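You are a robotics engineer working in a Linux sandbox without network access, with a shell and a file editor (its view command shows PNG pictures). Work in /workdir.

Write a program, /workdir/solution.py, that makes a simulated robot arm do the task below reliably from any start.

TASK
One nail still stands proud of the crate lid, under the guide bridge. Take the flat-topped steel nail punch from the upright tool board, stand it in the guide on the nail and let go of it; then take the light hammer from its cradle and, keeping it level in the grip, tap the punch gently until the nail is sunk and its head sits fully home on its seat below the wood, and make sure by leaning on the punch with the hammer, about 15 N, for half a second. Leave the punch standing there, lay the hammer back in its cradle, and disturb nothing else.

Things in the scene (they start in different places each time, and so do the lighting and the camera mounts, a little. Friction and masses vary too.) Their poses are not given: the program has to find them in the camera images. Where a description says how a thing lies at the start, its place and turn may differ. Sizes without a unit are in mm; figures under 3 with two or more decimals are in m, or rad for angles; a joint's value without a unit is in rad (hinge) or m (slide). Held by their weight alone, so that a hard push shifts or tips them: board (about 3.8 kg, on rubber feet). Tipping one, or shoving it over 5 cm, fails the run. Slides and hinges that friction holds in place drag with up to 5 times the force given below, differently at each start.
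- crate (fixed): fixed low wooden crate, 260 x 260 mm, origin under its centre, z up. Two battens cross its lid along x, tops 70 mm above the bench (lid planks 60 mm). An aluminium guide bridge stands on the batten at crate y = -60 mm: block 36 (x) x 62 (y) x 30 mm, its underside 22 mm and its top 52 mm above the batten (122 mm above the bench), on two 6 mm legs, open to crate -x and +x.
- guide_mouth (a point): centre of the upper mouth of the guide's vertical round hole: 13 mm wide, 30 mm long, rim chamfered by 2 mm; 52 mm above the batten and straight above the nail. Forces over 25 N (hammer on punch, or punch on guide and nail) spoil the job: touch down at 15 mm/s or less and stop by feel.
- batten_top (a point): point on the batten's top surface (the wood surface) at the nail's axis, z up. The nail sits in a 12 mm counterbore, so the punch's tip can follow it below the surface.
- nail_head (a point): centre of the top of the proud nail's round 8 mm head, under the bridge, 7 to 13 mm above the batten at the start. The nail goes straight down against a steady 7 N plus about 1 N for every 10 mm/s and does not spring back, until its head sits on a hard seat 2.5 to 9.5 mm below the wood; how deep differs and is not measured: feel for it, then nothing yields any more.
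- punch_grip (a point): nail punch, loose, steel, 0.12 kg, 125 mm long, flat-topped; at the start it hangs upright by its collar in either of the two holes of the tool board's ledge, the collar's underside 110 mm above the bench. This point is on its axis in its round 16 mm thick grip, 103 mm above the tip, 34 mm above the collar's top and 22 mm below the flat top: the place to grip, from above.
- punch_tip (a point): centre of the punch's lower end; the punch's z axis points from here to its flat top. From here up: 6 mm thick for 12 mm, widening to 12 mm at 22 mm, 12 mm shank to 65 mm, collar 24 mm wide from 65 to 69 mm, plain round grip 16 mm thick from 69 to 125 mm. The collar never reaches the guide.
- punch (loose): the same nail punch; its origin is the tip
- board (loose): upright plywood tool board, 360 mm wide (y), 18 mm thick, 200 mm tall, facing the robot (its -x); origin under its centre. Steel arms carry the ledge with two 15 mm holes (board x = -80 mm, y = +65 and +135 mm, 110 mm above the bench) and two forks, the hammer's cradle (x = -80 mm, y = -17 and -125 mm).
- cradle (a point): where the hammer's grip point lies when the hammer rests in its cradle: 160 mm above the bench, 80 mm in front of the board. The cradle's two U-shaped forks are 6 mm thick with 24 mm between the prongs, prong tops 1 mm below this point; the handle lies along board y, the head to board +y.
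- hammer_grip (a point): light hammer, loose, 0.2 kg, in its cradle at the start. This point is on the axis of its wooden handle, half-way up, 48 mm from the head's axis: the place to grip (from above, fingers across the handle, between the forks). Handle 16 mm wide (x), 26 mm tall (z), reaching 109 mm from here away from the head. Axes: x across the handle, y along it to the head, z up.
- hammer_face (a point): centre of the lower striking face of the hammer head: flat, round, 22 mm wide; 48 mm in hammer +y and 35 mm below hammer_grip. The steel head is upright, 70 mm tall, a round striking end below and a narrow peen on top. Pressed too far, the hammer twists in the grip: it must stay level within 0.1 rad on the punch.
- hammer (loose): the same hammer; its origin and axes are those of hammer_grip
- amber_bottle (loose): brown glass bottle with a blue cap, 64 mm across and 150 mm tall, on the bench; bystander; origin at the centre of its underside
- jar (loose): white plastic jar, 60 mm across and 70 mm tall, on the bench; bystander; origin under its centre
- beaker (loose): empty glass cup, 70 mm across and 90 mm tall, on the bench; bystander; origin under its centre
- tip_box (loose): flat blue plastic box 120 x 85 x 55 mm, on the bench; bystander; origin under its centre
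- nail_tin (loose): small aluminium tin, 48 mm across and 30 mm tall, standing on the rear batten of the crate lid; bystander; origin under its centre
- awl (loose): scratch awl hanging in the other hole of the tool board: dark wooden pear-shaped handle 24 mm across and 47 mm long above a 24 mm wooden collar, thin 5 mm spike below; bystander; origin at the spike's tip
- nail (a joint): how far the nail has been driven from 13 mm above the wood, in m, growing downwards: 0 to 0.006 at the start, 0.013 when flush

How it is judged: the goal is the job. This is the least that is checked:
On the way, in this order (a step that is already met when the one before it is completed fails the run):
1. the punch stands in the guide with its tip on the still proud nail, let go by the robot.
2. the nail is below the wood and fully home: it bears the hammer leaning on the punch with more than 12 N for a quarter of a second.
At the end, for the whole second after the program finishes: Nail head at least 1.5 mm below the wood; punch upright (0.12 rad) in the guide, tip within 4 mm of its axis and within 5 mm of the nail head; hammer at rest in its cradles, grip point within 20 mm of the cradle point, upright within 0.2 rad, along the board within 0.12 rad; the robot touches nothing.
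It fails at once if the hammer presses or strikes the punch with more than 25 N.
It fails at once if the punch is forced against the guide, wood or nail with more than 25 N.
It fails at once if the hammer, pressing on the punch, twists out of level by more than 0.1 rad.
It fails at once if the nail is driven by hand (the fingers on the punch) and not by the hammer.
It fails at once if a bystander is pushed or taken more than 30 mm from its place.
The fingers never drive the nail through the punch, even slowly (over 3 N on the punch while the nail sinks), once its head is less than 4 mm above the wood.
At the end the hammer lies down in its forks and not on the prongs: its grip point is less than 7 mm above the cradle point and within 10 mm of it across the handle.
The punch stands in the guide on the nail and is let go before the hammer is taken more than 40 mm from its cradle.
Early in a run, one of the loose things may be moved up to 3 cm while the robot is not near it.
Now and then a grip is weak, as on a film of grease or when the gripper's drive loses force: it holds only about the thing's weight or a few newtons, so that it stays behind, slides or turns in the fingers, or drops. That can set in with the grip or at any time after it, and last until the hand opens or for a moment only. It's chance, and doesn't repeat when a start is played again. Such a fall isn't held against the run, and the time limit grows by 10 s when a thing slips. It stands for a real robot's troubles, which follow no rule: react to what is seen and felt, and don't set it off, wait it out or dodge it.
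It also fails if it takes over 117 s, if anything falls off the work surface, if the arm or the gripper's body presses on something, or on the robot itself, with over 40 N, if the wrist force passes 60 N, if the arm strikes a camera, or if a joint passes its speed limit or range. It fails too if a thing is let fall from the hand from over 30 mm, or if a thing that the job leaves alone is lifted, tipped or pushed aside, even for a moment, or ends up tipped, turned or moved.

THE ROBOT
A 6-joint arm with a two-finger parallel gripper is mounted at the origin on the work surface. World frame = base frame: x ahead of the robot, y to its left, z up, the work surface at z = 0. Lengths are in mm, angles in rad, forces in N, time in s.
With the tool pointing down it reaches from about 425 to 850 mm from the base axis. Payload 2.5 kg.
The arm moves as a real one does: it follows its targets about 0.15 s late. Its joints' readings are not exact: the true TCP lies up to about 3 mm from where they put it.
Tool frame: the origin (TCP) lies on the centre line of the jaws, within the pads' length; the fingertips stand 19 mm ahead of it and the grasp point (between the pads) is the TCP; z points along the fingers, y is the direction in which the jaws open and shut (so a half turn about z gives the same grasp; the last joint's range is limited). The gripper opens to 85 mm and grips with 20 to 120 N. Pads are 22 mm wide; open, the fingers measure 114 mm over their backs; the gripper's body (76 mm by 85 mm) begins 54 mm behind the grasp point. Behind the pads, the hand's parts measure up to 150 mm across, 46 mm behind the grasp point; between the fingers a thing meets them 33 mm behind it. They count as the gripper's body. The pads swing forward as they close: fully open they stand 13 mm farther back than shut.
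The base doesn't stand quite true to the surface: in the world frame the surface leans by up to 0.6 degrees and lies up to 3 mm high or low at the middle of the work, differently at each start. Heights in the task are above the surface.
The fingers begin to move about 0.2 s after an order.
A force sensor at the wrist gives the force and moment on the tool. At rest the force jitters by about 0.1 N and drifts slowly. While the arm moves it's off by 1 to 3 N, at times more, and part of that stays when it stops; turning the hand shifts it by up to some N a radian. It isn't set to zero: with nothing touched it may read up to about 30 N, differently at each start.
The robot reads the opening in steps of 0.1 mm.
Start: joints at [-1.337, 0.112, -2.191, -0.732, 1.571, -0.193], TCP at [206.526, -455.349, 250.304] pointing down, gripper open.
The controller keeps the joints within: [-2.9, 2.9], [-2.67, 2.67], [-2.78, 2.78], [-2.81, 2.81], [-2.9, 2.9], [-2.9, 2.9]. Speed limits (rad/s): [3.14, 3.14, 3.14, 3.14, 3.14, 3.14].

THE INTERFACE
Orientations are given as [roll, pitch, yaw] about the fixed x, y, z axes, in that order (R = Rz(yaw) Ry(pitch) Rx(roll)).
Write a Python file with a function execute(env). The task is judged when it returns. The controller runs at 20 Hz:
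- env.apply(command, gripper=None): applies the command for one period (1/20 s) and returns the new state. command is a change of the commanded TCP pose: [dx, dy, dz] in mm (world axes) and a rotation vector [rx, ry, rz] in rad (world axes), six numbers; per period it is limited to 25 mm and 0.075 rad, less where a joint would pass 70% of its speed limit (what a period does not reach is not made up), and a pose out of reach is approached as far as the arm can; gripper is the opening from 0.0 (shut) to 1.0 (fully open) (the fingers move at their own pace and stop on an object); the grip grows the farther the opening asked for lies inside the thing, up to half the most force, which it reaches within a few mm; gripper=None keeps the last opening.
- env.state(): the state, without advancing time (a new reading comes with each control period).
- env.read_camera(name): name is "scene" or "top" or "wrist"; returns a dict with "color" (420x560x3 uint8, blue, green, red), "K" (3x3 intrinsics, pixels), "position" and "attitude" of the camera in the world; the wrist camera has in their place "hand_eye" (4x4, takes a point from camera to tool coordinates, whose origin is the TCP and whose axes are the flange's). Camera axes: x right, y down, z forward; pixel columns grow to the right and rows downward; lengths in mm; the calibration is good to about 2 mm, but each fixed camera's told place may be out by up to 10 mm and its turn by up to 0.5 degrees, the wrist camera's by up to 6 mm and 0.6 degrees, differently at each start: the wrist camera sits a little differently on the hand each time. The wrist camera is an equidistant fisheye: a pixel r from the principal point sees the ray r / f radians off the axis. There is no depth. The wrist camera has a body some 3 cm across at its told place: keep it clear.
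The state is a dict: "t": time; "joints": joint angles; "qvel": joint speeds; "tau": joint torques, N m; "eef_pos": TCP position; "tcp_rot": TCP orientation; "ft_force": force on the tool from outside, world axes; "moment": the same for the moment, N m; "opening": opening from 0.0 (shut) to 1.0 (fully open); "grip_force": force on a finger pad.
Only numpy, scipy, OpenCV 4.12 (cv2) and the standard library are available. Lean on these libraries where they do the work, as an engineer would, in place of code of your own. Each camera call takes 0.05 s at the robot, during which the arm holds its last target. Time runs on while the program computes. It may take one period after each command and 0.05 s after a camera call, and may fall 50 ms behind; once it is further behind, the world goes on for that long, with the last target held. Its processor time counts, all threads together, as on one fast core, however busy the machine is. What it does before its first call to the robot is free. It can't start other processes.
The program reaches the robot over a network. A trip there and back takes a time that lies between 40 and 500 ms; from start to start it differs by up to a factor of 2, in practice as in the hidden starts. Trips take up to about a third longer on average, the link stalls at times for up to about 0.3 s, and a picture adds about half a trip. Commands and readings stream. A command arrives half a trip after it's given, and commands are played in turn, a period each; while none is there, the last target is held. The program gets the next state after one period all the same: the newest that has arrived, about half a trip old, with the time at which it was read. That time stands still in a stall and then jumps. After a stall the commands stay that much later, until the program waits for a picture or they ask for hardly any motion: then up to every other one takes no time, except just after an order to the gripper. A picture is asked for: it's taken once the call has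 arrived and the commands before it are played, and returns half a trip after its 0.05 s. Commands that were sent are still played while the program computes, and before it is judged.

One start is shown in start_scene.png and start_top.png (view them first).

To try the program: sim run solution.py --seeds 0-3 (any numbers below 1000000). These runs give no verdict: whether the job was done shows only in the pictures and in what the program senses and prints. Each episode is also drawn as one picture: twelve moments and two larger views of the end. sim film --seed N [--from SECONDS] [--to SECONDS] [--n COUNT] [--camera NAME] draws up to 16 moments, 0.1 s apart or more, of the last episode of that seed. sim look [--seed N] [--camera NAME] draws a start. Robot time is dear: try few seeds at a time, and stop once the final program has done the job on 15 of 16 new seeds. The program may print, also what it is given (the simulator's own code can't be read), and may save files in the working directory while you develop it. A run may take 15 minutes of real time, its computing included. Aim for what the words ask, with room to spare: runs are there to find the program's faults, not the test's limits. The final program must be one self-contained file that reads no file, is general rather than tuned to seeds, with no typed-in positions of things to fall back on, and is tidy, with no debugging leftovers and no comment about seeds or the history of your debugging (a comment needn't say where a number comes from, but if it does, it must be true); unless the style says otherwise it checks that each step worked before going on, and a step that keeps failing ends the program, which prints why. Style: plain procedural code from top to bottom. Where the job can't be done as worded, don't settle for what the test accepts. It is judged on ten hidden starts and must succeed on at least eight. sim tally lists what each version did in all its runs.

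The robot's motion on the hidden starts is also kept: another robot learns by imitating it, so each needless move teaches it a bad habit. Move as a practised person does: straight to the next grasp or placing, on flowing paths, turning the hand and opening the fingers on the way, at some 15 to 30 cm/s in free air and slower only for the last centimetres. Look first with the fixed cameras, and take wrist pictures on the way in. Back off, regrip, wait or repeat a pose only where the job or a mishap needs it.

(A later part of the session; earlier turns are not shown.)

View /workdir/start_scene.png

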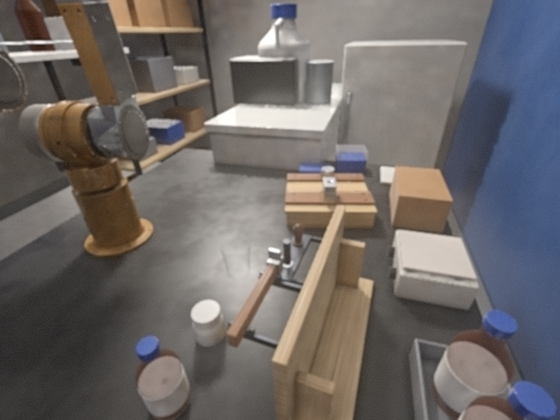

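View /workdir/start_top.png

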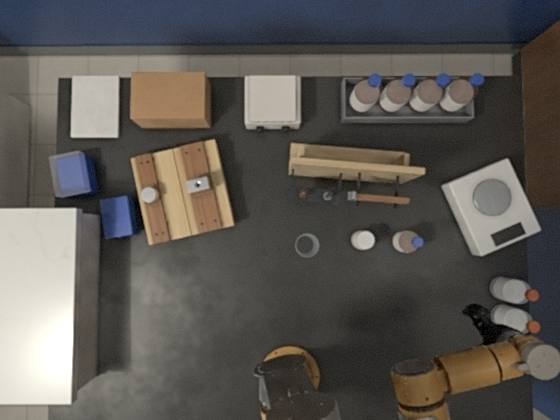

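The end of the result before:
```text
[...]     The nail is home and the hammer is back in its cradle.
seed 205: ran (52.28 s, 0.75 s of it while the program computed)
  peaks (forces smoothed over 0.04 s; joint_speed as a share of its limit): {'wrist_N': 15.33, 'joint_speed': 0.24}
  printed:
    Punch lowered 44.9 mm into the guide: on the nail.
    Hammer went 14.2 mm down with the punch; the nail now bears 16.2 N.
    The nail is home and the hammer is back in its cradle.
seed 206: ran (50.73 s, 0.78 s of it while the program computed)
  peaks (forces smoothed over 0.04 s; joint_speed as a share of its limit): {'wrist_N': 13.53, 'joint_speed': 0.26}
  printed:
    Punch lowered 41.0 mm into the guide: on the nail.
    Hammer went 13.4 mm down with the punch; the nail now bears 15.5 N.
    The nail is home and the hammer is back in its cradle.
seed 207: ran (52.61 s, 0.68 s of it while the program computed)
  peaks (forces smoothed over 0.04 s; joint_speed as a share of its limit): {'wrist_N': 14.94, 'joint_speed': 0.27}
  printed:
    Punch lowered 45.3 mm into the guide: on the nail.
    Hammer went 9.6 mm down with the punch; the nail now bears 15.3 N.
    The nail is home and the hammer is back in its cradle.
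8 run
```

```bash
cd /workdir && cat p1.py p2.py | grep -v '#D$' | diff - solution.py && echo same; sim run solution.py --seeds 208-215 2>&1 | tail -120
```

```text
same
seed 208: ran (69.24 s, 1.0 s of it while the program computed)
  peaks (forces smoothed over 0.04 s; joint_speed as a share of its limit): {'wrist_N': 15.39, 'joint_speed': 0.28}
  printed:
    Punch lowered 44.7 mm into the guide: on the nail.
    The hammer slipped or was missed; gripping it anew.
    Hammer went 10.9 mm down with the punch; the nail now bears 16.4 N.
    The nail is home and the hammer is back in its cradle.
seed 209: ran (53.94 s, 0.82 s of it while the program computed)
  peaks (forces smoothed over 0.04 s; joint_speed as a share of its limit): {'wrist_N': 14.85, 'joint_speed': 0.26}
  printed:
    Punch lowered 43.0 mm into the guide: on the nail.
    Hammer went 13.1 mm down with the punch; the nail now bears 14.8 N.
    The nail is home and the hammer is back in its cradle.
seed 210: ran (61.21 s, 0.74 s of it while the program computed)
  peaks (forces smoothed over 0.04 s; joint_speed as a share of its limit): {'wrist_N': 15.33, 'joint_speed': 0.29}
  printed:
    The punch slipped or was missed; trying again.
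    Punch lowered 43.7 mm into the guide: on the nail.
    Hammer went 15.3 mm down with the punch; the nail now bears 16.4 N.
    The nail is home and the hammer is back in its cradle.
seed 211: ran (48.97 s, 0.76 s of it while the program computed)
  peaks (forces smoothed over 0.04 s; joint_speed as a share of its limit): {'wrist_N': 14.21, 'joint_speed': 0.26}
  printed:
    Punch lowered 46.6 mm into the guide: on the nail.
    Hammer went 10.8 mm down with the punch; the nail now bears 16.9 N.
    The nail is home and the hammer is back in its cradle.
seed 212: ran (53.02 s, 0.74 s of it while the program computed)
  peaks (forces smoothed over 0.04 s; joint_speed as a share of its limit): {'wrist_N': 14.37, 'joint_speed': 0.26}
  printed:
    Punch lowered 45.8 mm into the guide: on the nail.
    Hammer went 11.8 mm down with the punch; the nail now bears 15.8 N.
    The nail is home and the hammer is back in its cradle.
seed 213: ran (52.75 s, 0.73 s of it while the program computed)
  peaks (forces smoothed over 0.04 s; joint_speed as a share of its limit): {'wrist_N': 13.84, 'joint_speed': 0.24}
  printed:
    Punch lowered 43.9 mm into the guide: on the nail.
    Hammer went 10.7 mm down with the punch; the nail now bears 15.7 N.
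    The nail is home and the hammer is back in its cradle.
seed 214: ran (53.25 s, 0.75 s of it while the program computed)
  peaks (forces smoothed over 0.04 s; joint_speed as a share of its limit): {'wrist_N': 15.73, 'joint_speed': 0.26}
  printed:
    Punch lowered 37.0 mm into the guide: on the nail.
    Hammer went 12.9 mm down with the punch; the nail now bears 14.7 N.
    The nail is home and the hammer is back in its cradle.
seed 215: ran (53.68 s, 0.75 s of it while the program computed)
  peaks (forces smoothed over 0.04 s; joint_speed as a share of its limit): {'wrist_N': 14.3, 'joint_speed': 0.28}
  printed:
    Punch lowered 42.4 mm into the guide: on the nail.
    Hammer went 15.9 mm down with the punch; the nail now bears 16.3 N.
    The nail is home and the hammer is back in its cradle.
seed 208 drawn, picture: /workdir/pics/film_60_208.png
seed 209 drawn, picture: /workdir/pics/film_60_209.png
seed 210 drawn, picture: /workdir/pics/film_60_210.png
seed 211 drawn, picture: /workdir/pics/film_60_211.png
seed 212 drawn, picture: /workdir/pics/film_60_212.png
seed 213 drawn, picture: /workdir/pics/film_60_213.png
seed 214 drawn, picture: /workdir/pics/film_60_214.png
seed 215 drawn, picture: /workdir/pics/film_60_215.png
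8 run
```

View /workdir/pics/film_60_214.png

View /workdir/pics/film_60_208.png

```bash
cd /workdir && sim tally | tail -30; cat solution.py
```

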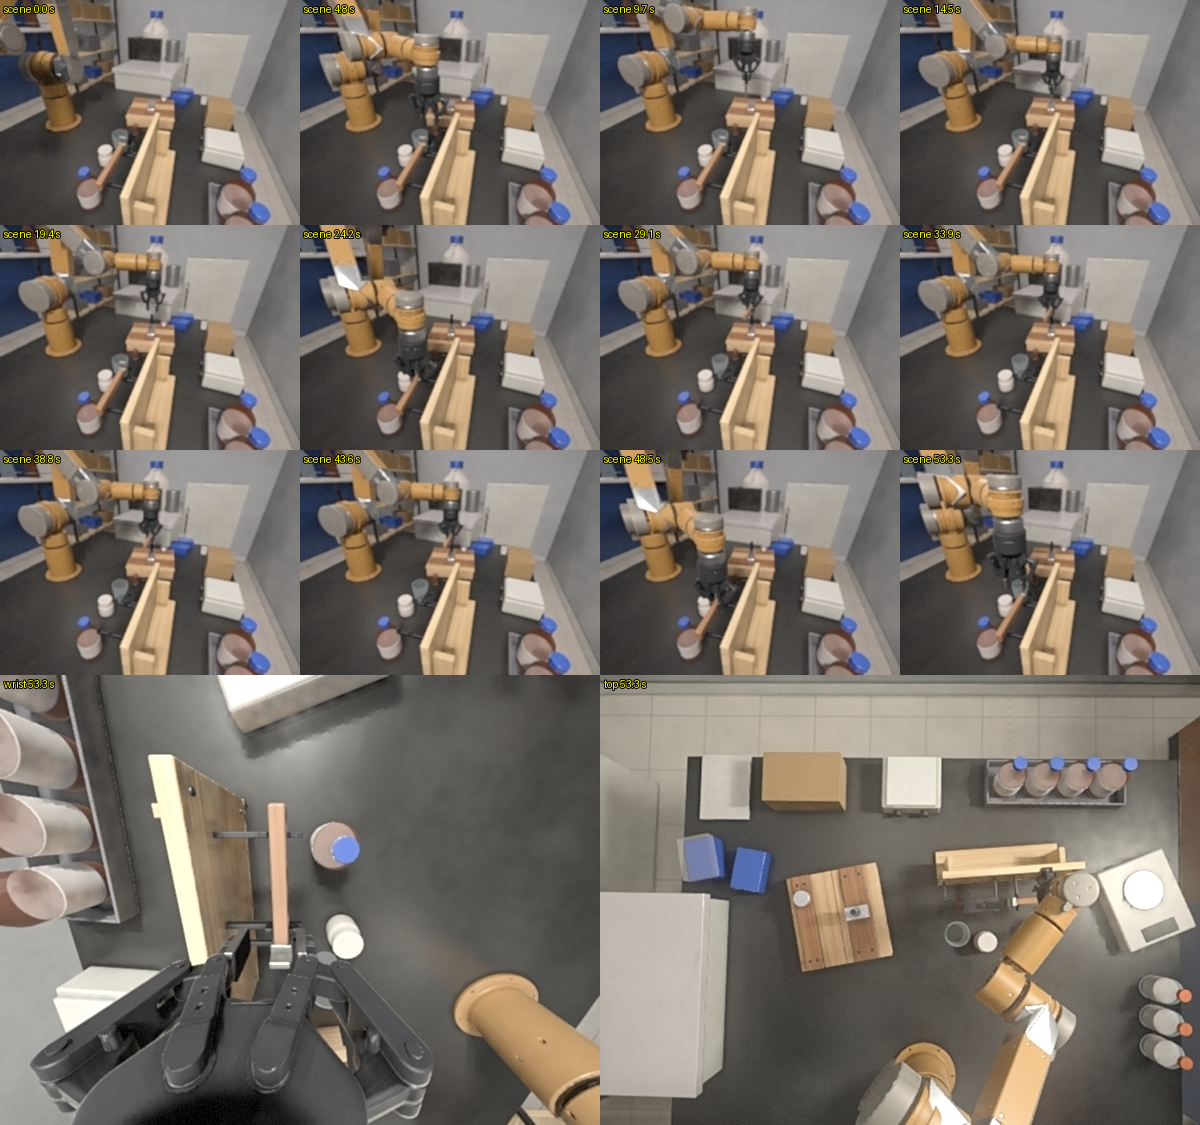

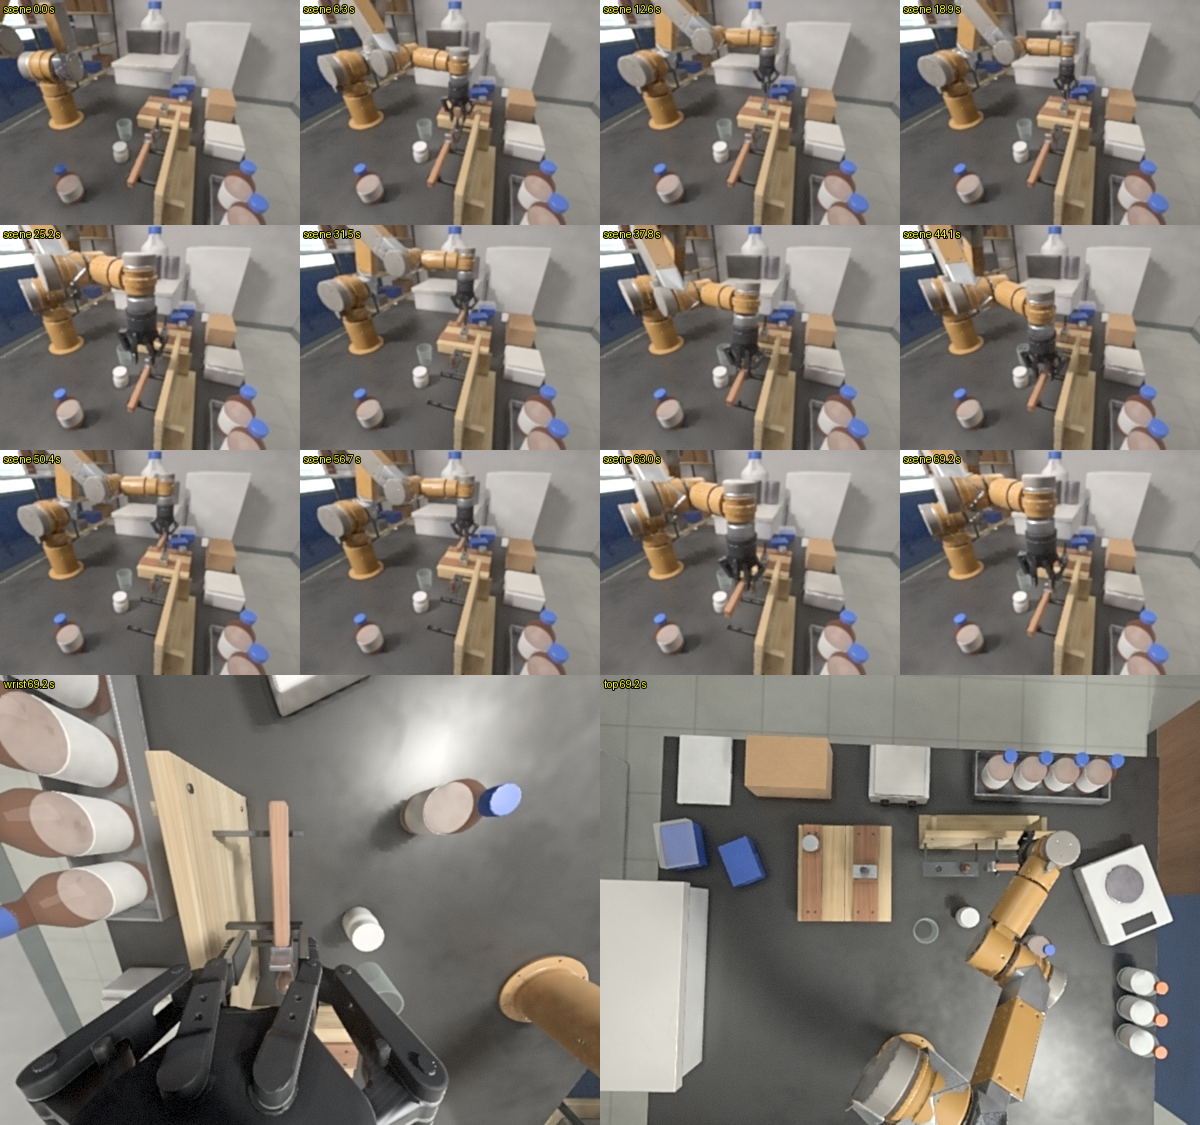

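```text
versions 1-2: 2 runs
version 3, probe.py: 4 runs, on seeds 2-5; peak wrist force 2 N, highest fall 0 mm, largest shift of a thing to be left alone 0 mm
version 4, dev.py: 1 runs, on seeds 2; peak wrist force 15 N, highest fall 0 mm, largest shift of a thing to be left alone 0 mm
version 5, dev.py: 3 runs, on seeds 3-5; peak wrist force 9 N, highest fall 0 mm, largest shift of a thing to be left alone 0 mm
version 6, dev.py: 3 runs, on seeds 3-5; peak wrist force 16 N, highest fall 0 mm, largest shift of a thing to be left alone 0 mm
version 7, dev.py: 6 runs, on seeds 6-11; peak wrist force 20 N, highest fall 0 mm, largest shift of a thing to be left alone 0 mm
version 8, dev.py: 6 runs, on seeds 11-16; peak wrist force 22 N, highest fall 0 mm, largest shift of a thing to be left alone 1 mm
version 9, dev.py: 3 runs, on seeds 11,13,16; peak wrist force 19 N, highest fall 25 mm, largest shift of a thing to be left alone 0 mm
version 10, dev.py: 6 runs, on seeds 6,12,14,17-19; peak wrist force 16 N, highest fall 0 mm, largest shift of a thing to be left alone 0 mm
version 11, dev.py: 3 runs, on seeds 17-19; peak wrist force 13 N, highest fall 159 mm, largest shift of a thing to be left alone 1 mm
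version 12, solution.py: 6 runs, on seeds 100-105; peak wrist force 60 N, highest fall 0 mm, largest shift of a thing to be left alone 1 mm
version 13, dev.py: 1 runs, on seeds 100; peak wrist force 16 N, highest fall 0 mm, largest shift of a thing to be left alone 0 mm
version 14, solution.py as it stands: 16 runs, on seeds 200-215; peak wrist force 16 N, highest fall 0 mm, largest shift of a thing to be left alone 0 mm
"""Sink a nail with a punch and a light hammer.

Lengths are in mm, angles in rad, forces in N.  A flat pose is [x, y, z, yaw].
"""
import cv2
import numpy as np
from scipy.spatial.transform import Rotation

DT = 0.05
START_TCP = (206.526, -455.349, 250.304)
START_YAW = -1.144
UP = np.array([0.0, 0.0, 1.0])
IN_REACH = (600.0, 0.0)          # middle of the bench area that is searched
STROKE = 85.0                    # the gripper's full opening
OPEN = 38.0                      # clears the tools without nearing the board
FIRM = 25.0                      # least pad force of a sound grip
CRADLE = (-80.0, -45.0, 160.0)   # in the board's frame
HOLES = ((-80.0, 65.0, 45.0), (-80.0, 135.0, 45.0))  # tip of a hanging punch
GUIDE_HEIGHT = 122.0
PUNCH_LENGTH = 125.0
PUNCH_GRIP = 105.0               # above the tip
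FACE = (0.0, 48.0, -35.0)        # in the hammer's frame
PAD_MIDDLE = (0.0, -0.8, 0.0)    # tool frame: where pictures put the middle of a gripped thing
SIGHT_ERROR = (1.2, 0.2, 0.0)    # tool frame: the held tip is this far from where pictures put it
WRIST_TO_GUIDE = 0.26            # m, lever of a side load on the punch about the force sensor
TAP = 4.5                        # advance of one tap
STIFFNESS = 4.0                  # N/mm, arm and grip together behind the hammer's face


# ---------------------------------------------------------------- geometry

def turn(rotvec):
    return Rotation.from_rotvec(rotvec).as_matrix()


def place(points, pose):
    """Points of a thing's own frame, in the frame its flat pose is given in."""
    return np.asarray(points) @ turn(pose[3] * UP).T + pose[:3]


def pointing_down(yaw):
    """Hand orientation for a thing turned by yaw: jaws along its x, camera on its -y side."""
    return Rotation.from_euler("xyz", [np.pi, 0, yaw - np.pi / 2]).as_matrix()


def grid(*axes):
    return np.stack(np.meshgrid(*axes, indexing="ij"), -1).reshape(-1, len(axes))


def line(a, b, pieces=1):
    """A straight edge, as pieces of five points each."""
    return np.linspace(a, b, 5 * pieces + 2)[1:-1].reshape(pieces, 5, 3)


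def arc(radius, z, middle, half_angle, pieces):
    a = middle + np.linspace(-half_angle, half_angle, 5 * pieces).reshape(pieces, 5)
    return np.stack([radius * np.cos(a), radius * np.sin(a), np.full_like(a, z)], -1)


# ---------------------------------------------------------------- shapes

def pad_edges(gap):
    """Edges of the finger pads that the wrist camera sees, in the tool frame."""
    tip = 17.7 - 0.933 * (56.9 - np.sqrt(57.15 ** 2 - (gap / 2 - 4.9) ** 2))
    edges = []
    for side in (-1, 1):
        face, rubber, pad, back = side * (gap / 2 + np.array([-0.25, 1.6, 7.05, 13.35]))
        edges += [line([10.4, rubber, tip - 1], [10.4, rubber, tip - 33], 3),
                  line([10.4, pad, tip - 1], [10.4, pad, tip - 33], 3),
                  line([10.4, rubber, tip], [10.4, pad, tip]),
                  line([6.4, back, tip - 10], [6.4, back, tip - 26], 2)]
        if side > 0:
            edges += [line([6.4, pad + 1, tip - 3.4], [6.4, back - 2, tip - 3.4])]
        else:
            edges += [line([8, face, tip + 0.7], [-10, face, tip + 0.7], 2),
                      line([-9.3, face, tip], [-9.3, face, tip - 30], 2)]
    return np.concatenate(edges)


def punch_edges(eye, hanging):
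    """Outline of the punch in its own frame, seen from the point eye."""
    near = np.arctan2(eye[1], eye[0])
    across = np.array([-np.sin(near), np.cos(near), 0])
    if hanging:
        edges = [arc(12, 69, near, 1.9, 6), arc(8, 69, near, 1.2, 2), arc(8, 125, near, 3.05, 7)]
        flanks = [(8, 72, 8, 122, 3)]
    else:
        edges = [arc(12, 65, near, 1.3, 4), arc(8, 69, near, 1.2, 3), arc(3, 0, near, 1.1, 2),
                 arc(8, 125, near, 2.6, 6)]
        flanks = [(3, 1, 3, 9, 1), (3.6, 14, 6, 22, 1), (6, 23, 6, 42, 2), (8, 70, 8, 84, 1)]
    for r0, z0, r1, z1, pieces in flanks:
        edges += [line(s * r0 * across + z0 * UP, s * r1 * across + z1 * UP, pieces) for s in (-1, 1)]
    return np.concatenate(edges)


BOARD_EDGES = np.concatenate(
    [line([x, -175, z], [x, 175, z], 10) for x, z in ((9, 200), (-9, 200), (-9.3, 4))]
    + [line([-9, -180, 195], [-9, -180, 30], 4), line([-9, -180, 200], [9, -180, 200])]
    + [line([-11, y + dy, z], [-45, y + dy, z], 2)
       for y, z in ((-125, 147), (-17, 147), (32, 110)) for dy in (-3, 3)])
HAMMER_EDGES = np.concatenate(
    [line([8, -104, 9.6], [8, 32, 9.6], 9), line([-8, -104, -9.2], [-8, 32, -9.2], 9)]
    + [line([x, y, 12.5], [x + 6, y, 12.5]) for x in (-6, 0) for y in (-109, 37)])
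HANDLE_OUTLINE = np.concatenate([line([8, -104, 9.6], [8, 8, 9.6], 14),
                                 line([-5, -109, 12], [6, -109, 12], 3)])
GUIDE_EDGES = np.concatenate(  # the block's top and its hole, from the guide's mouth
    [line([x, -30, 0], [x, 20, 0], 4) for x in (-18, 18)]
    + [line([-17, -31, 0], [17, -31, 0], 5), line([-17, 31, 0], [-7, 31, 0]),
       arc(7.2, 0, -np.pi / 2, 2.0, 6)])
LID_EDGES = np.concatenate(  # the ends of the lid's planks and of the batten, likewise
    [line([x, y0, z], [x, y1, z], pieces) for x in (-136.1, 136.1)
     for y0, y1, z, pieces in ((-66, -42, -62, 2), (-28, 28, -52, 4), (45, 110, -62, 4))])

# Level patches (z, x from, x to, y from, y to, weight): wood counts for a pose where weight > 0.
BOARD_PATCHES = [(200, -9, 9, -180, 180, 1), (200, -9, 9, 185, 200, -0.2),
                 (200, -9, 9, -200, -185, -0.2), (173, -88, -72, -152, -10, 1),
                 (173, -69, -57, -152, -10, -0.5), (173, -105, -93, -152, -10, -0.5),
                 (173, -88, -72, -175, -157, -0.3), (173, -88, -72, -6, 14, -0.3)]
GUIDE_PATCHES = [(122, -18, 18, -31, 31, -1), (122, -30, 30, -43, 43, 0.8)]
LID_PATCH = [(65, -90, 90, -60, 180, 1)]
LID_RIM = [(60, -130, 130, -70, -58, 0.5), (60, -130, 130, -86, -72, -0.5)]


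# ---------------------------------------------------------------- cameras

def fixed_view(env, name):
    shot = env.read_camera(name)
    return {"color": shot["color"], "K": shot["K"], "fisheye": False, "eye": shot["position"],
            "axes": Rotation.from_euler("xyz", shot["attitude"]).as_matrix()}


def mounted(view, mount):
    """The wrist view with its camera placed by the mount correction (shift, rotation vector)."""
    told = view["hand_eye"]
    return dict(view, eye=view["tcp"] + view["hand"] @ (told[:3, 3] + mount[:3]),
                axes=view["hand"] @ turn(mount[3:]) @ told[:3, :3])


def wrist_view(robot, settle=4):
    hold(robot, settle)
    shot = robot["env"].read_camera("wrist")
    state = robot["state"] = robot["env"].state()
    view = {"color": shot["color"], "K": shot["K"], "fisheye": True, "hand_eye": shot["hand_eye"],
            "smooth": np.sqrt(255 * cv2.GaussianBlur(shot["color"].astype("f4"), (0, 0), 0.7)),
            "tcp": state["eef_pos"], "gap": STROKE * state["opening"],
            "hand": Rotation.from_euler("xyz", state["tcp_rot"]).as_matrix()}
    return mounted(view, robot["mount"])


def from_tool(view, points):
    return points @ view["hand"].T + view["tcp"]


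def project(view, points):
    c = (points - view["eye"]) @ view["axes"]
    off_axis = np.hypot(c[..., 0], c[..., 1]) + 1e-9
    scale = np.arctan2(off_axis, c[..., 2]) / off_axis if view["fisheye"] else 1 / c[..., 2]
    return c[..., :2] * scale[..., None] * np.diag(view["K"])[:2] + view["K"][:2, 2]


def sample(image, pixels):
    flat = pixels.astype("f4").reshape(len(pixels), -1, 2)
    values = cv2.remap(image, flat, None, cv2.INTER_LINEAR, borderMode=cv2.BORDER_REPLICATE)
    return values.reshape(pixels.shape[:-1] + image.shape[2:])


def in_sight(view, edges):
    """Which pieces of edge lie inside the wrist picture and are not behind the hand."""
    half = view["gap"] / 2
    left, right = project(view, from_tool(view, np.array([[-9, -half, 16], [10, half, 16]])))
    u, v = np.moveaxis(project(view, edges), -1, 0)
    between_fingers = (u > left[0] + 3) & (u < right[0] - 3) & (v < right[1] + 75)
    inside = (u > 4) & (u < view["color"].shape[1] - 5) & (v > 4)
    return (inside & ((v < right[1] - 5) | between_fingers)).all(1)


# ---------------------------------------------------------------- finding things

def search_patches(view, patches, centre, span, yaws, cell):
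    """Coarse search by wood colour round centre.  Returns the best flat pose and its score."""
    blue, _, red = cv2.split(view["color"].astype("f4"))
    wood = np.clip((red - blue - 15) / 45, 0, 1)
    inner = int(span / cell)
    outer = inner + int(np.abs(np.array(patches)[:, 1:5]).max() / cell) + 2
    axis, size = np.arange(-outer, outer + 1) * cell, 2 * inner + 1
    plane = grid(axis, axis, [0.0]).reshape(len(axis), len(axis), 3)
    best, best_score = None, -np.inf
    for yaw in yaws:
        points = place(plane, [centre[0], centre[1], 0, yaw])
        sums = {z: cv2.integral(sample(wood, project(view, points + z * UP)))
                for z in {patch[0] for patch in patches}}
        score = 0
        for z, *bounds, weight in patches:
            x0, x1, y0, y1 = (outer - inner + int(b // cell) + 1 for b in bounds)
            rows = sums[z][x1:x1 + size] - sums[z][x0:x0 + size]
            score += weight * (rows[:, y1:y1 + size] - rows[:, y0:y0 + size]) / ((x1 - x0) * (y1 - y0))
        i, j = np.unravel_index(score.argmax(), score.shape)
        if score[i, j] > best_score:
            best, best_score = np.r_[points[outer - inner + i, outer - inner + j], yaw], score[i, j]
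    return best, best_score


def edge_normals(pixels):
    along = np.gradient(pixels, axis=-2)
    return along[..., ::-1] * [1, -1] / (np.linalg.norm(along, axis=-1, keepdims=True) + 1e-9)


def edge_contrast(view, candidates):
    """How well each candidate set of edges (world points) lies on edges of the picture, 0 to 1."""
    pixels = project(view, candidates)
    normals = edge_normals(pixels[len(pixels) // 2])
    step = sample(view["smooth"], pixels + normals) - sample(view["smooth"], pixels - normals)
    contrast = np.linalg.norm(step.mean(-2), axis=-1)
    return (contrast / (contrast + 15)).mean(-1)


def nearest_edges(view, pixels, reach):
    """For each piece: the distance along its normal to the picture's edge, and a weight."""
    offsets = np.arange(-reach - 1, reach + 1.1, 0.5)
    probes = pixels[:, :, None] + edge_normals(pixels)[:, :, None] * offsets[:, None]
    profile = sample(view["smooth"], probes).mean(1)
    slope = np.linalg.norm(profile[:, 2:] - profile[:, :-2], axis=-1)
    before, at, after, offsets = slope[:, :-2], slope[:, 1:-1], slope[:, 2:], offsets[2:-2]
    merit = (at >= before) * (at > after) * np.sqrt(at) * np.exp(-0.7 * (offsets / reach) ** 2)
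    pick = np.arange(len(merit)), merit.argmax(1)
    fine = np.clip((before - after) / (before - 2 * at + after - 1e-6), -1, 1)[pick] / 4
    return offsets[pick[1]] + fine, np.clip((at[pick] - 2) / 8, 0, 1) * (merit[pick] > 0)


def fit_edges(model, expected, spread, reaches, start=None):
    """Robust fit of model(x) = [(view, world edges), ...] to the pictures, with a prior on x.

    Returns x and the share of the edges that were found where the model puts them.
    """
    def pixels_of(x):
        return np.concatenate([project(view, edges) for view, edges in model(x)])

    x, spread = np.array(expected if start is None else start, float), np.array(spread, float)
    for reach in reaches:
        found = [nearest_edges(view, project(view, edges), reach) for view, edges in model(x)]
        offset, weight = np.concatenate(found, axis=1)
        pixels = pixels_of(x)
        normals = edge_normals(pixels)
        jacobian = np.stack([((pixels_of(x + 0.01 * d) - pixels) * normals).sum(-1).mean(1) / 0.01
                             for d in np.diag(spread)], 1)
        change = np.zeros(len(x))
        for scale in (reach, reach / 2, reach / 4 + 0.2, reach / 6 + 0.3, reach / 6 + 0.3):
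            trust = 4 * weight / (1 + ((offset - jacobian @ change) / scale) ** 2)
            change = np.linalg.solve(jacobian.T @ (jacobian * trust[:, None]) + np.eye(len(x)),
                                     jacobian.T @ (trust * offset) + (expected - x) / spread)
        x = x + change * spread
    return x, np.mean(weight * (np.abs(offset - jacobian @ change) < 1))


def calibrate_mount(robot, views):
    """Find how the wrist camera really sits on the hand, from where it sees the finger pads."""
    pads = [from_tool(view, pad_edges(view["gap"])) for view in views]
    start = robot["mount"]
    if not start.any():
        shifts = grid(np.arange(-8.0, 8.1), np.arange(-8.0, 8.1), np.arange(-6.0, 6.1, 3))
        contrast = sum(edge_contrast(mounted(view, start), edges - (shifts @ view["hand"].T)[:, None, None])
                       for view, edges in zip(views, pads))
        start = np.r_[shifts[contrast.argmax()], 0, 0, 0]
    robot["mount"], quality = fit_edges(
        lambda x: [(mounted(view, x), edges) for view, edges in zip(views, pads)],
        np.zeros(6), [4, 4, 4, 0.005, 0.005, 0.005], (3, 2, 2), start)
    require(quality > 0.4, "the wrist camera does not see the fingers")
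    return [mounted(view, robot["mount"]) for view in views]


def fit_board(views, board, height_spread):
    """Flat pose of the board, fitted together with the hammer in its cradle, and the fit's quality.

    The board may lean with the bench; the pose is true at the height of the tools.
< truncated lines 288-607 >
...      speed = -3 if load[2] > 4 else speed * np.clip(1.15 - sideways / 2.5, 0.2, 1)
        step(robot, DT * np.r_[np.clip(0.45 * side, -1.2, 1.2), -speed])
    raise RuntimeError("the punch jams in the guide")


def stand_punch(robot, job):
    """Stand the punch on the nail; False if it slipped on the way."""
    for nudge in (0, 3, -3):  # along the line of sight, where the aim is least sure
        tip = aim_punch(robot, job)
        if tip is None:
            return False
        mouth = job["guide"][:3] - robot["hand"] @ (tip + [nudge, 0, 0])
        felt = feed_punch(robot, mouth)
        tcp = robot["state"]["eef_pos"]
        if felt != "on the rim":
            job["proud"] = np.clip(52 - (mouth[2] - tcp[2]), 7, 13)
            job["punch_top"] = tcp + robot["hand"] @ tip + PUNCH_LENGTH * UP
            print(f"Punch lowered {mouth[2] - tcp[2]:.1f} mm into the guide: {felt}.")
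            return felt == "on the nail"
        move(robot, [(mouth + 14 * UP, 60)], blend=0.2)
    raise RuntimeError("the punch's tip does not find the guide's hole")


def punch_stands(robot, job):
    """After a slip at the guide: look whether the punch came to stand in it."""
    tip = job["guide"][:3] - 42 * UP
    move(robot, [(straight_up(robot, tip[2] + 175), 120), (tip + 175 * UP, 120)])
    tip, quality = fit_hanging_punch(wrist_view(robot), tip)
    job["proud"] = 7.0
    job["punch_top"] = np.r_[job["guide"][:2], tip[2] + PUNCH_LENGTH]
    return quality > 0.5


def set_punch(robot, job, views):
    """Take the punch from the board and leave it standing in the guide."""
    hole = HOLES[1] if redness(views[-1], place(HOLES[0], job["board"])) > 0.13 else HOLES[0]
    for attempt in range(4):
        over = place(hole, job["board"]) + 175 * UP
        legs = [(over, 200)] if attempt == 0 else [(straight_up(robot, over[2]), 150), (over, 200)]
        move(robot, legs, pointing_down(job["board"][3]), blend=0.5)
        view = wrist_view(robot)
        if attempt == 0:
            views = calibrate_mount(robot, views + [view])
            view = views[-1]
            job["board"], _ = fit_board(views[1:], job["board"], 4)
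            steel = min(HOLES, key=lambda tip: redness(view, place(tip, job["board"])))
            if steel != hole:
                hole = steel
                continue
        tip = place(hole, job["board"])
        stood = take_punch(robot, view, tip) and carry_punch(robot, job) and stand_punch(robot, job)
        open_fingers(robot)
        if stood or (is_over(robot, job["guide"]) and punch_stands(robot, job)):
            return
        print("The punch slipped or was missed; trying again.")
    raise RuntimeError("the punch could not be brought to the guide")


# ---------------------------------------------------------------- the hammer

def look_at_cradle(robot, job, clear):
    """Rise to the height clear and come over the cradle; returns the hammer's flat pose."""
    board = job["board"]
    over = place(CRADLE, board) + 85 * UP
    legs = [(over, 180)] if is_over(robot, over) else [(straight_up(robot, clear), 150), (over, 250)]
    move(robot, legs, pointing_down(board[3]), blend=0.5)
    view = wrist_view(robot)
    board = job["board"] = find_board(view, board, 0.2)
    job["cradle"] = np.r_[place(CRADLE, board), board[3]]
    hammer, quality = fit_resting_hammer(view, job["cradle"])
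    require(quality > 0.45, "the hammer is not on its cradle")
    return hammer


def cradle_offset(job, hammer):
    """How far the hammer lies from the cradle point, across and along its handle."""
    return ((hammer - job["cradle"])[:3] @ turn(job["cradle"][3] * UP))[:2]


def take_hammer(robot, job, hammer):
    """Grip the hammer and note how it looks in the fingers; False if the grip is not firm."""
    across, along = cradle_offset(job, hammer)
    # Keep near the forks' middle, so that the fingers never squeeze the handle onto a prong.
    grip = place([np.clip(across, -1.5, 1.5), along, 0], job["cradle"])
    hand = pointing_down(hammer[3])
    grip -= hand @ PAD_MIDDLE
    move(robot, [(grip + 45 * UP, 150), (grip, 80)], hand, blend=0.3)
    for attempt in range(2):
        if attempt:
            print("The grip on the hammer is weak; closing the fingers anew.")
            open_fingers(robot)
            hold(robot, 4)
        if not close_fingers(robot):
            return False
        job["outline"] = outline_held_hammer(wrist_view(robot, settle=0))
        if robot["state"]["grip_force"] > FIRM:
            return True
    return False


def hammer_slip(robot, job, settle=4):
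    """How the hammer has moved since it was gripped, [x, y, z, twist]; None if it has not."""
    slip, quality = fit_held_hammer(wrist_view(robot, settle), job["outline"])
    require(quality > 0.25 or is_empty(robot), "the wrist camera does not find the hammer in the fingers")
    return None if (np.abs(slip) < [3, 1, 4, 0.055]).all() else slip


def striking_hand(job):
    """Hand orientation over the punch, turned as little as keeps the handle clear of the board."""
    board = job["board"]
    slab = place(np.linspace([0, -180, 0], [0, 180, 0], 37), board)[:, :2]
    for yaw in board[3] + np.array([0, -0.2, 0.2, -0.4, 0.4, -0.6, 0.6, -0.8, 0.8]):
        handle = place(np.linspace([0, -160, 0], [0, 0, 0], 17), np.r_[job["punch_top"], yaw])[:, :2]
        if np.linalg.norm(slab[:, None] - handle, axis=-1).min() > 35:
            return pointing_down(yaw)
    raise RuntimeError("there is no room for the hammer's handle beside the board")


def feel(robot, taps):
    """The force on the hammer's face.

    Keeps up taps["level"], the TCP height at which the face bears on the punch, and notes that the
    grip gave way if the hand sinks below that level without load.
    """
    force, height = (wrench(robot) - taps["zero"])[2], robot["state"]["eef_pos"][2]
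    if force > 4:
        taps["level"] = min(taps["level"], height) if taps["bearing"] else height
        taps["bearing"] = True
        taps["first_touch"] = taps["first_touch"] or height
    if robot["weak_for"] or (taps["bearing"] and force < 4 and height < taps["level"] - 1.2):
        taps["gave_way"] = True
    return force


def press(robot, taps, rise):
    """One period of moving the hammer up or down over the punch.

    Under load the arm springs away from its base, and a punch dragged along binds in its guide.
    So the target is drawn in as the load builds, and trimmed by the side force that remains.
    """
    load = wrench(robot) - taps["zero"]
    trim = taps["trim"] + 0.35 * DT * load[:2] if load[2] > 4 else 0.8 * taps["trim"]
    taps["trim"] = np.clip(trim, -2, 2)
    sprung = np.clip(taps["level"] + 1 - robot["pos"][2] - rise, 0, 4.2)
    aim = taps["aim"] * (1 - 0.45 * sprung / np.linalg.norm(taps["aim"])) + taps["trim"]
    step(robot, np.r_[np.clip(aim - robot["pos"][:2], -0.8, 0.8), rise])


def stroke(robot, taps, slow_from, bottom, speed, limit):
    """Bring the hammer down to the TCP height bottom, or until the force reaches limit.

    Returns the forces felt, or None if the grip gives way or the punch is not where it should be.
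    """
    forces, waited = [feel(robot, taps)], 0
    while robot["pos"][2] > bottom + 1e-6 and forces[-1] < limit:
        height, read_at = robot["pos"][2], robot["state"]["t"]
        if taps["gave_way"] or waited > 16:
            return None
        if forces[-1] < 4 and height < taps["level"] - 4:
            waited += 1
            press(robot, taps, 0)
        else:
            press(robot, taps, -min(DT * (12 if height > slow_from else speed), height - bottom))
        if robot["state"]["t"] <= read_at:  # the link has stalled: do not press on blindly
            hold(robot, 2)
        forces.append(feel(robot, taps))
    return forces


def lift_off(robot, taps):
    """End a tap: let the stroke play out, then lift the face clear.  Returns the forces felt."""
    forces = []
    for rise in (0, 0, 0, 0.5, 1, 1.5, 2, 1.5, 1, 0.5):
        press(robot, taps, rise)
        forces.append(feel(robot, taps))
    while forces[-1] > 6:
        require(len(forces) < 50, "the hammer does not come clear of the punch")
        press(robot, taps, 0)
        forces.append(feel(robot, taps))
    return forces


def lean(robot, taps):
    """Lean on the punch for a good half second; True if nothing yields."""
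    wanted = np.clip(taps["drag"] + 2.5, 15, 19)
    for _ in range(6):  # take back part of the stroke that was still under way
        press(robot, taps, 0.1)
    start, steady = robot["state"]["eef_pos"][2], []
    for _ in range(100):
        force, height = feel(robot, taps), robot["state"]["eef_pos"][2]
        if force < 4 or taps["gave_way"]:
            return False
        if start - height > 1.5:
            taps["drag"] = max(taps["drag"], force - 0.5)
            return False
        steady = steady + [height] if -1 < force - wanted < 2 else []
        sideways = np.linalg.norm((wrench(robot) - taps["zero"])[:2])
        if len(steady) > 10 and abs(steady[-11] - height) < 0.15 and sideways < 2:
            driven = taps["first_touch"] - height
            print(f"Hammer went {driven:.1f} mm down with the punch; the nail now bears {force:.1f} N.")
            return True
        press(robot, taps, np.clip(0.35 * (force - wanted), -2, 6) * DT)
    return False


def tap_home(robot, job):
    """Tap until the nail is seated, then lean on it.  False if the hammer gives way in the grip.

    Taps that cannot yet reach the seat are quicker and measure the nail's drag.  The others are slow
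    enough to be stopped, in spite of the link's delay, when the force rises above that drag.
    """
    taps = job["taps"]
    reached = taps["level"]
    for _ in range(12):
        bottom = reached - TAP
        may_seat = taps["drag"] > 0 and bottom < taps["first_touch"] - taps["free_run"]
        speed = np.clip((19 - taps["drag"]) / (0.8 * STIFFNESS), 1.5, 4) if may_seat else 8
        limit = min(taps["drag"] + 1.4, 19) if may_seat else 19
        forces = stroke(robot, taps, reached + 1, bottom, speed, limit)
        if forces is None:
            if taps["gave_way"] or hammer_slip(robot, job, settle=0) is not None:
                return False
            reached = taps["level"] = taps["level"] - 3  # the punch stands lower than thought
            require(reached > taps["lowest"], "the hammer does not meet the punch")
            continue
        if forces[-1] >= limit and lean(robot, taps):
            return True
        reached = robot["pos"][2]
        forces += lift_off(robot, taps)
        loaded = [force for force in forces if force > 4]
        if loaded and not may_seat:
            taps["drag"] = max(taps["drag"], np.percentile(loaded, 80))
        reached += max(0, max(forces) - max(taps["drag"], 7)) / STIFFNESS
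        require(taps["level"] > taps["lowest"], "the nail finds no seat")
    raise RuntimeError("the nail does not go home")


def sink_nail(robot, job):
    """Carry the gripped hammer to the punch and drive the nail; False if the hammer slips."""
    hand = striking_hand(job)
    touch = job["punch_top"] - hand @ held_hammer_points(FACE, np.zeros(4))
    taps = job.setdefault("taps", {"level": touch[2], "lowest": touch[2] - 32, "drag": 0.0,
                                   "free_run": max(job["proud"] + 0.5, 9.5), "first_touch": None})
    over = touch + 35 * UP
    legs = [(robot["pos"] + 25 * UP, 80), (straight_up(robot, over[2]), 200), (over, 250)]
    if not move(robot, legs, hand, stop=lambda: is_slack(robot)) or hammer_slip(robot, job) is not None:
        return False
    taps.update(zero=hold(robot, 2), aim=touch[:2], trim=np.zeros(2), bearing=False, gave_way=False)
    move(robot, [(np.r_[touch[:2], taps["level"] + 7], 70)], blend=0.3)
    return tap_home(robot, job)


def lay_hammer(robot, job):
    """Bring the hammer over the cradle, level it if it has turned, and lower it into the forks."""
    cradle = job["cradle"]
    if not is_over(robot, cradle):
        top = straight_up(robot, job["punch_top"][2] + 68)
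        legs = [(top, 120), (np.r_[cradle[:2], top[2]], 250), (cradle[:3] + 75 * UP, 150)]
        move(robot, legs, pointing_down(cradle[3]), stop=lambda: is_empty(robot))
    slip = None if is_empty(robot) else hammer_slip(robot, job)
    if is_empty(robot):
        return
    zero = wrench(robot)[2]
    hand = pointing_down(cradle[3])
    rest = place([0, 2, 0], cradle) - hand @ PAD_MIDDLE  # leaves the head more room beside its fork
    margin = 2
    if slip is not None:
        hand = hand @ turn([0, -slip[3], 0])
        rest, margin = rest - hand @ slip[:3], 7
        move(robot, [(np.r_[rest[:2], max(robot["pos"][2], rest[2] + 30)], 100)], hand)
        zero = hold(robot, 8)[2]
    move(robot, [(rest + 20 * UP, 120), (rest + margin * UP, 40)], hand, blend=0.3)
    hold(robot, 4)
    while robot["pos"][2] > rest[2] - margin - 2 and wrench(robot)[2] - zero < 1.5:
        step(robot, -3 * DT * UP)
    take_push_off(robot)


def hammer_nail(robot, job):
    """Take the hammer, sink the nail and leave the hammer in its cradle; regrip after a slip."""
    home = False
    for _ in range(6):
        hammer = look_at_cradle(robot, job, clear=job["punch_top"][2] + 50)
        if home and (np.abs(cradle_offset(job, hammer)) < [5.5, 14]).all():
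            return
        if take_hammer(robot, job, hammer):
            home = home or sink_nail(robot, job)
            lay_hammer(robot, job)
        if not home:
            print("The hammer slipped or was missed; gripping it anew.")
        open_fingers(robot)
    raise RuntimeError("the hammer keeps slipping")


# ---------------------------------------------------------------- the job

def execute(env):
    robot = {"env": env, "state": env.state(), "mount": np.zeros(6), "weak_for": 0,
             "pos": np.array(START_TCP), "hand": pointing_down(START_YAW + np.pi / 2)}
    try:
        top = fixed_view(env, "top")
        views = [wrist_view(robot, settle=0)]
        board, score = search_patches(top, BOARD_PATCHES, IN_REACH, 350, np.arange(-0.5, 0.51, 0.05), 5)
        require(score > 0.7, "the top camera does not find the tool board")
        guide, score = search_patches(top, GUIDE_PATCHES + LID_PATCH, IN_REACH, 400,
                                      np.arange(-0.7, 0.71, 0.1), 5)
        require(score > 0.7, "the top camera does not find the guide")
        guide[2] = GUIDE_HEIGHT

        move(robot, [(place([-80, 0, 300], board), 280)], pointing_down(board[3]), OPEN, blend=0.6)
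        views = calibrate_mount(robot, views + [wrist_view(robot)])
        job = {"board": find_board(views[-1], board, 4), "guide": guide}

        set_punch(robot, job, views)
        hammer_nail(robot, job)
        print("The nail is home and the hammer is back in its cradle.")
    except RuntimeError as reason:
        print("Stopped:", reason)
```

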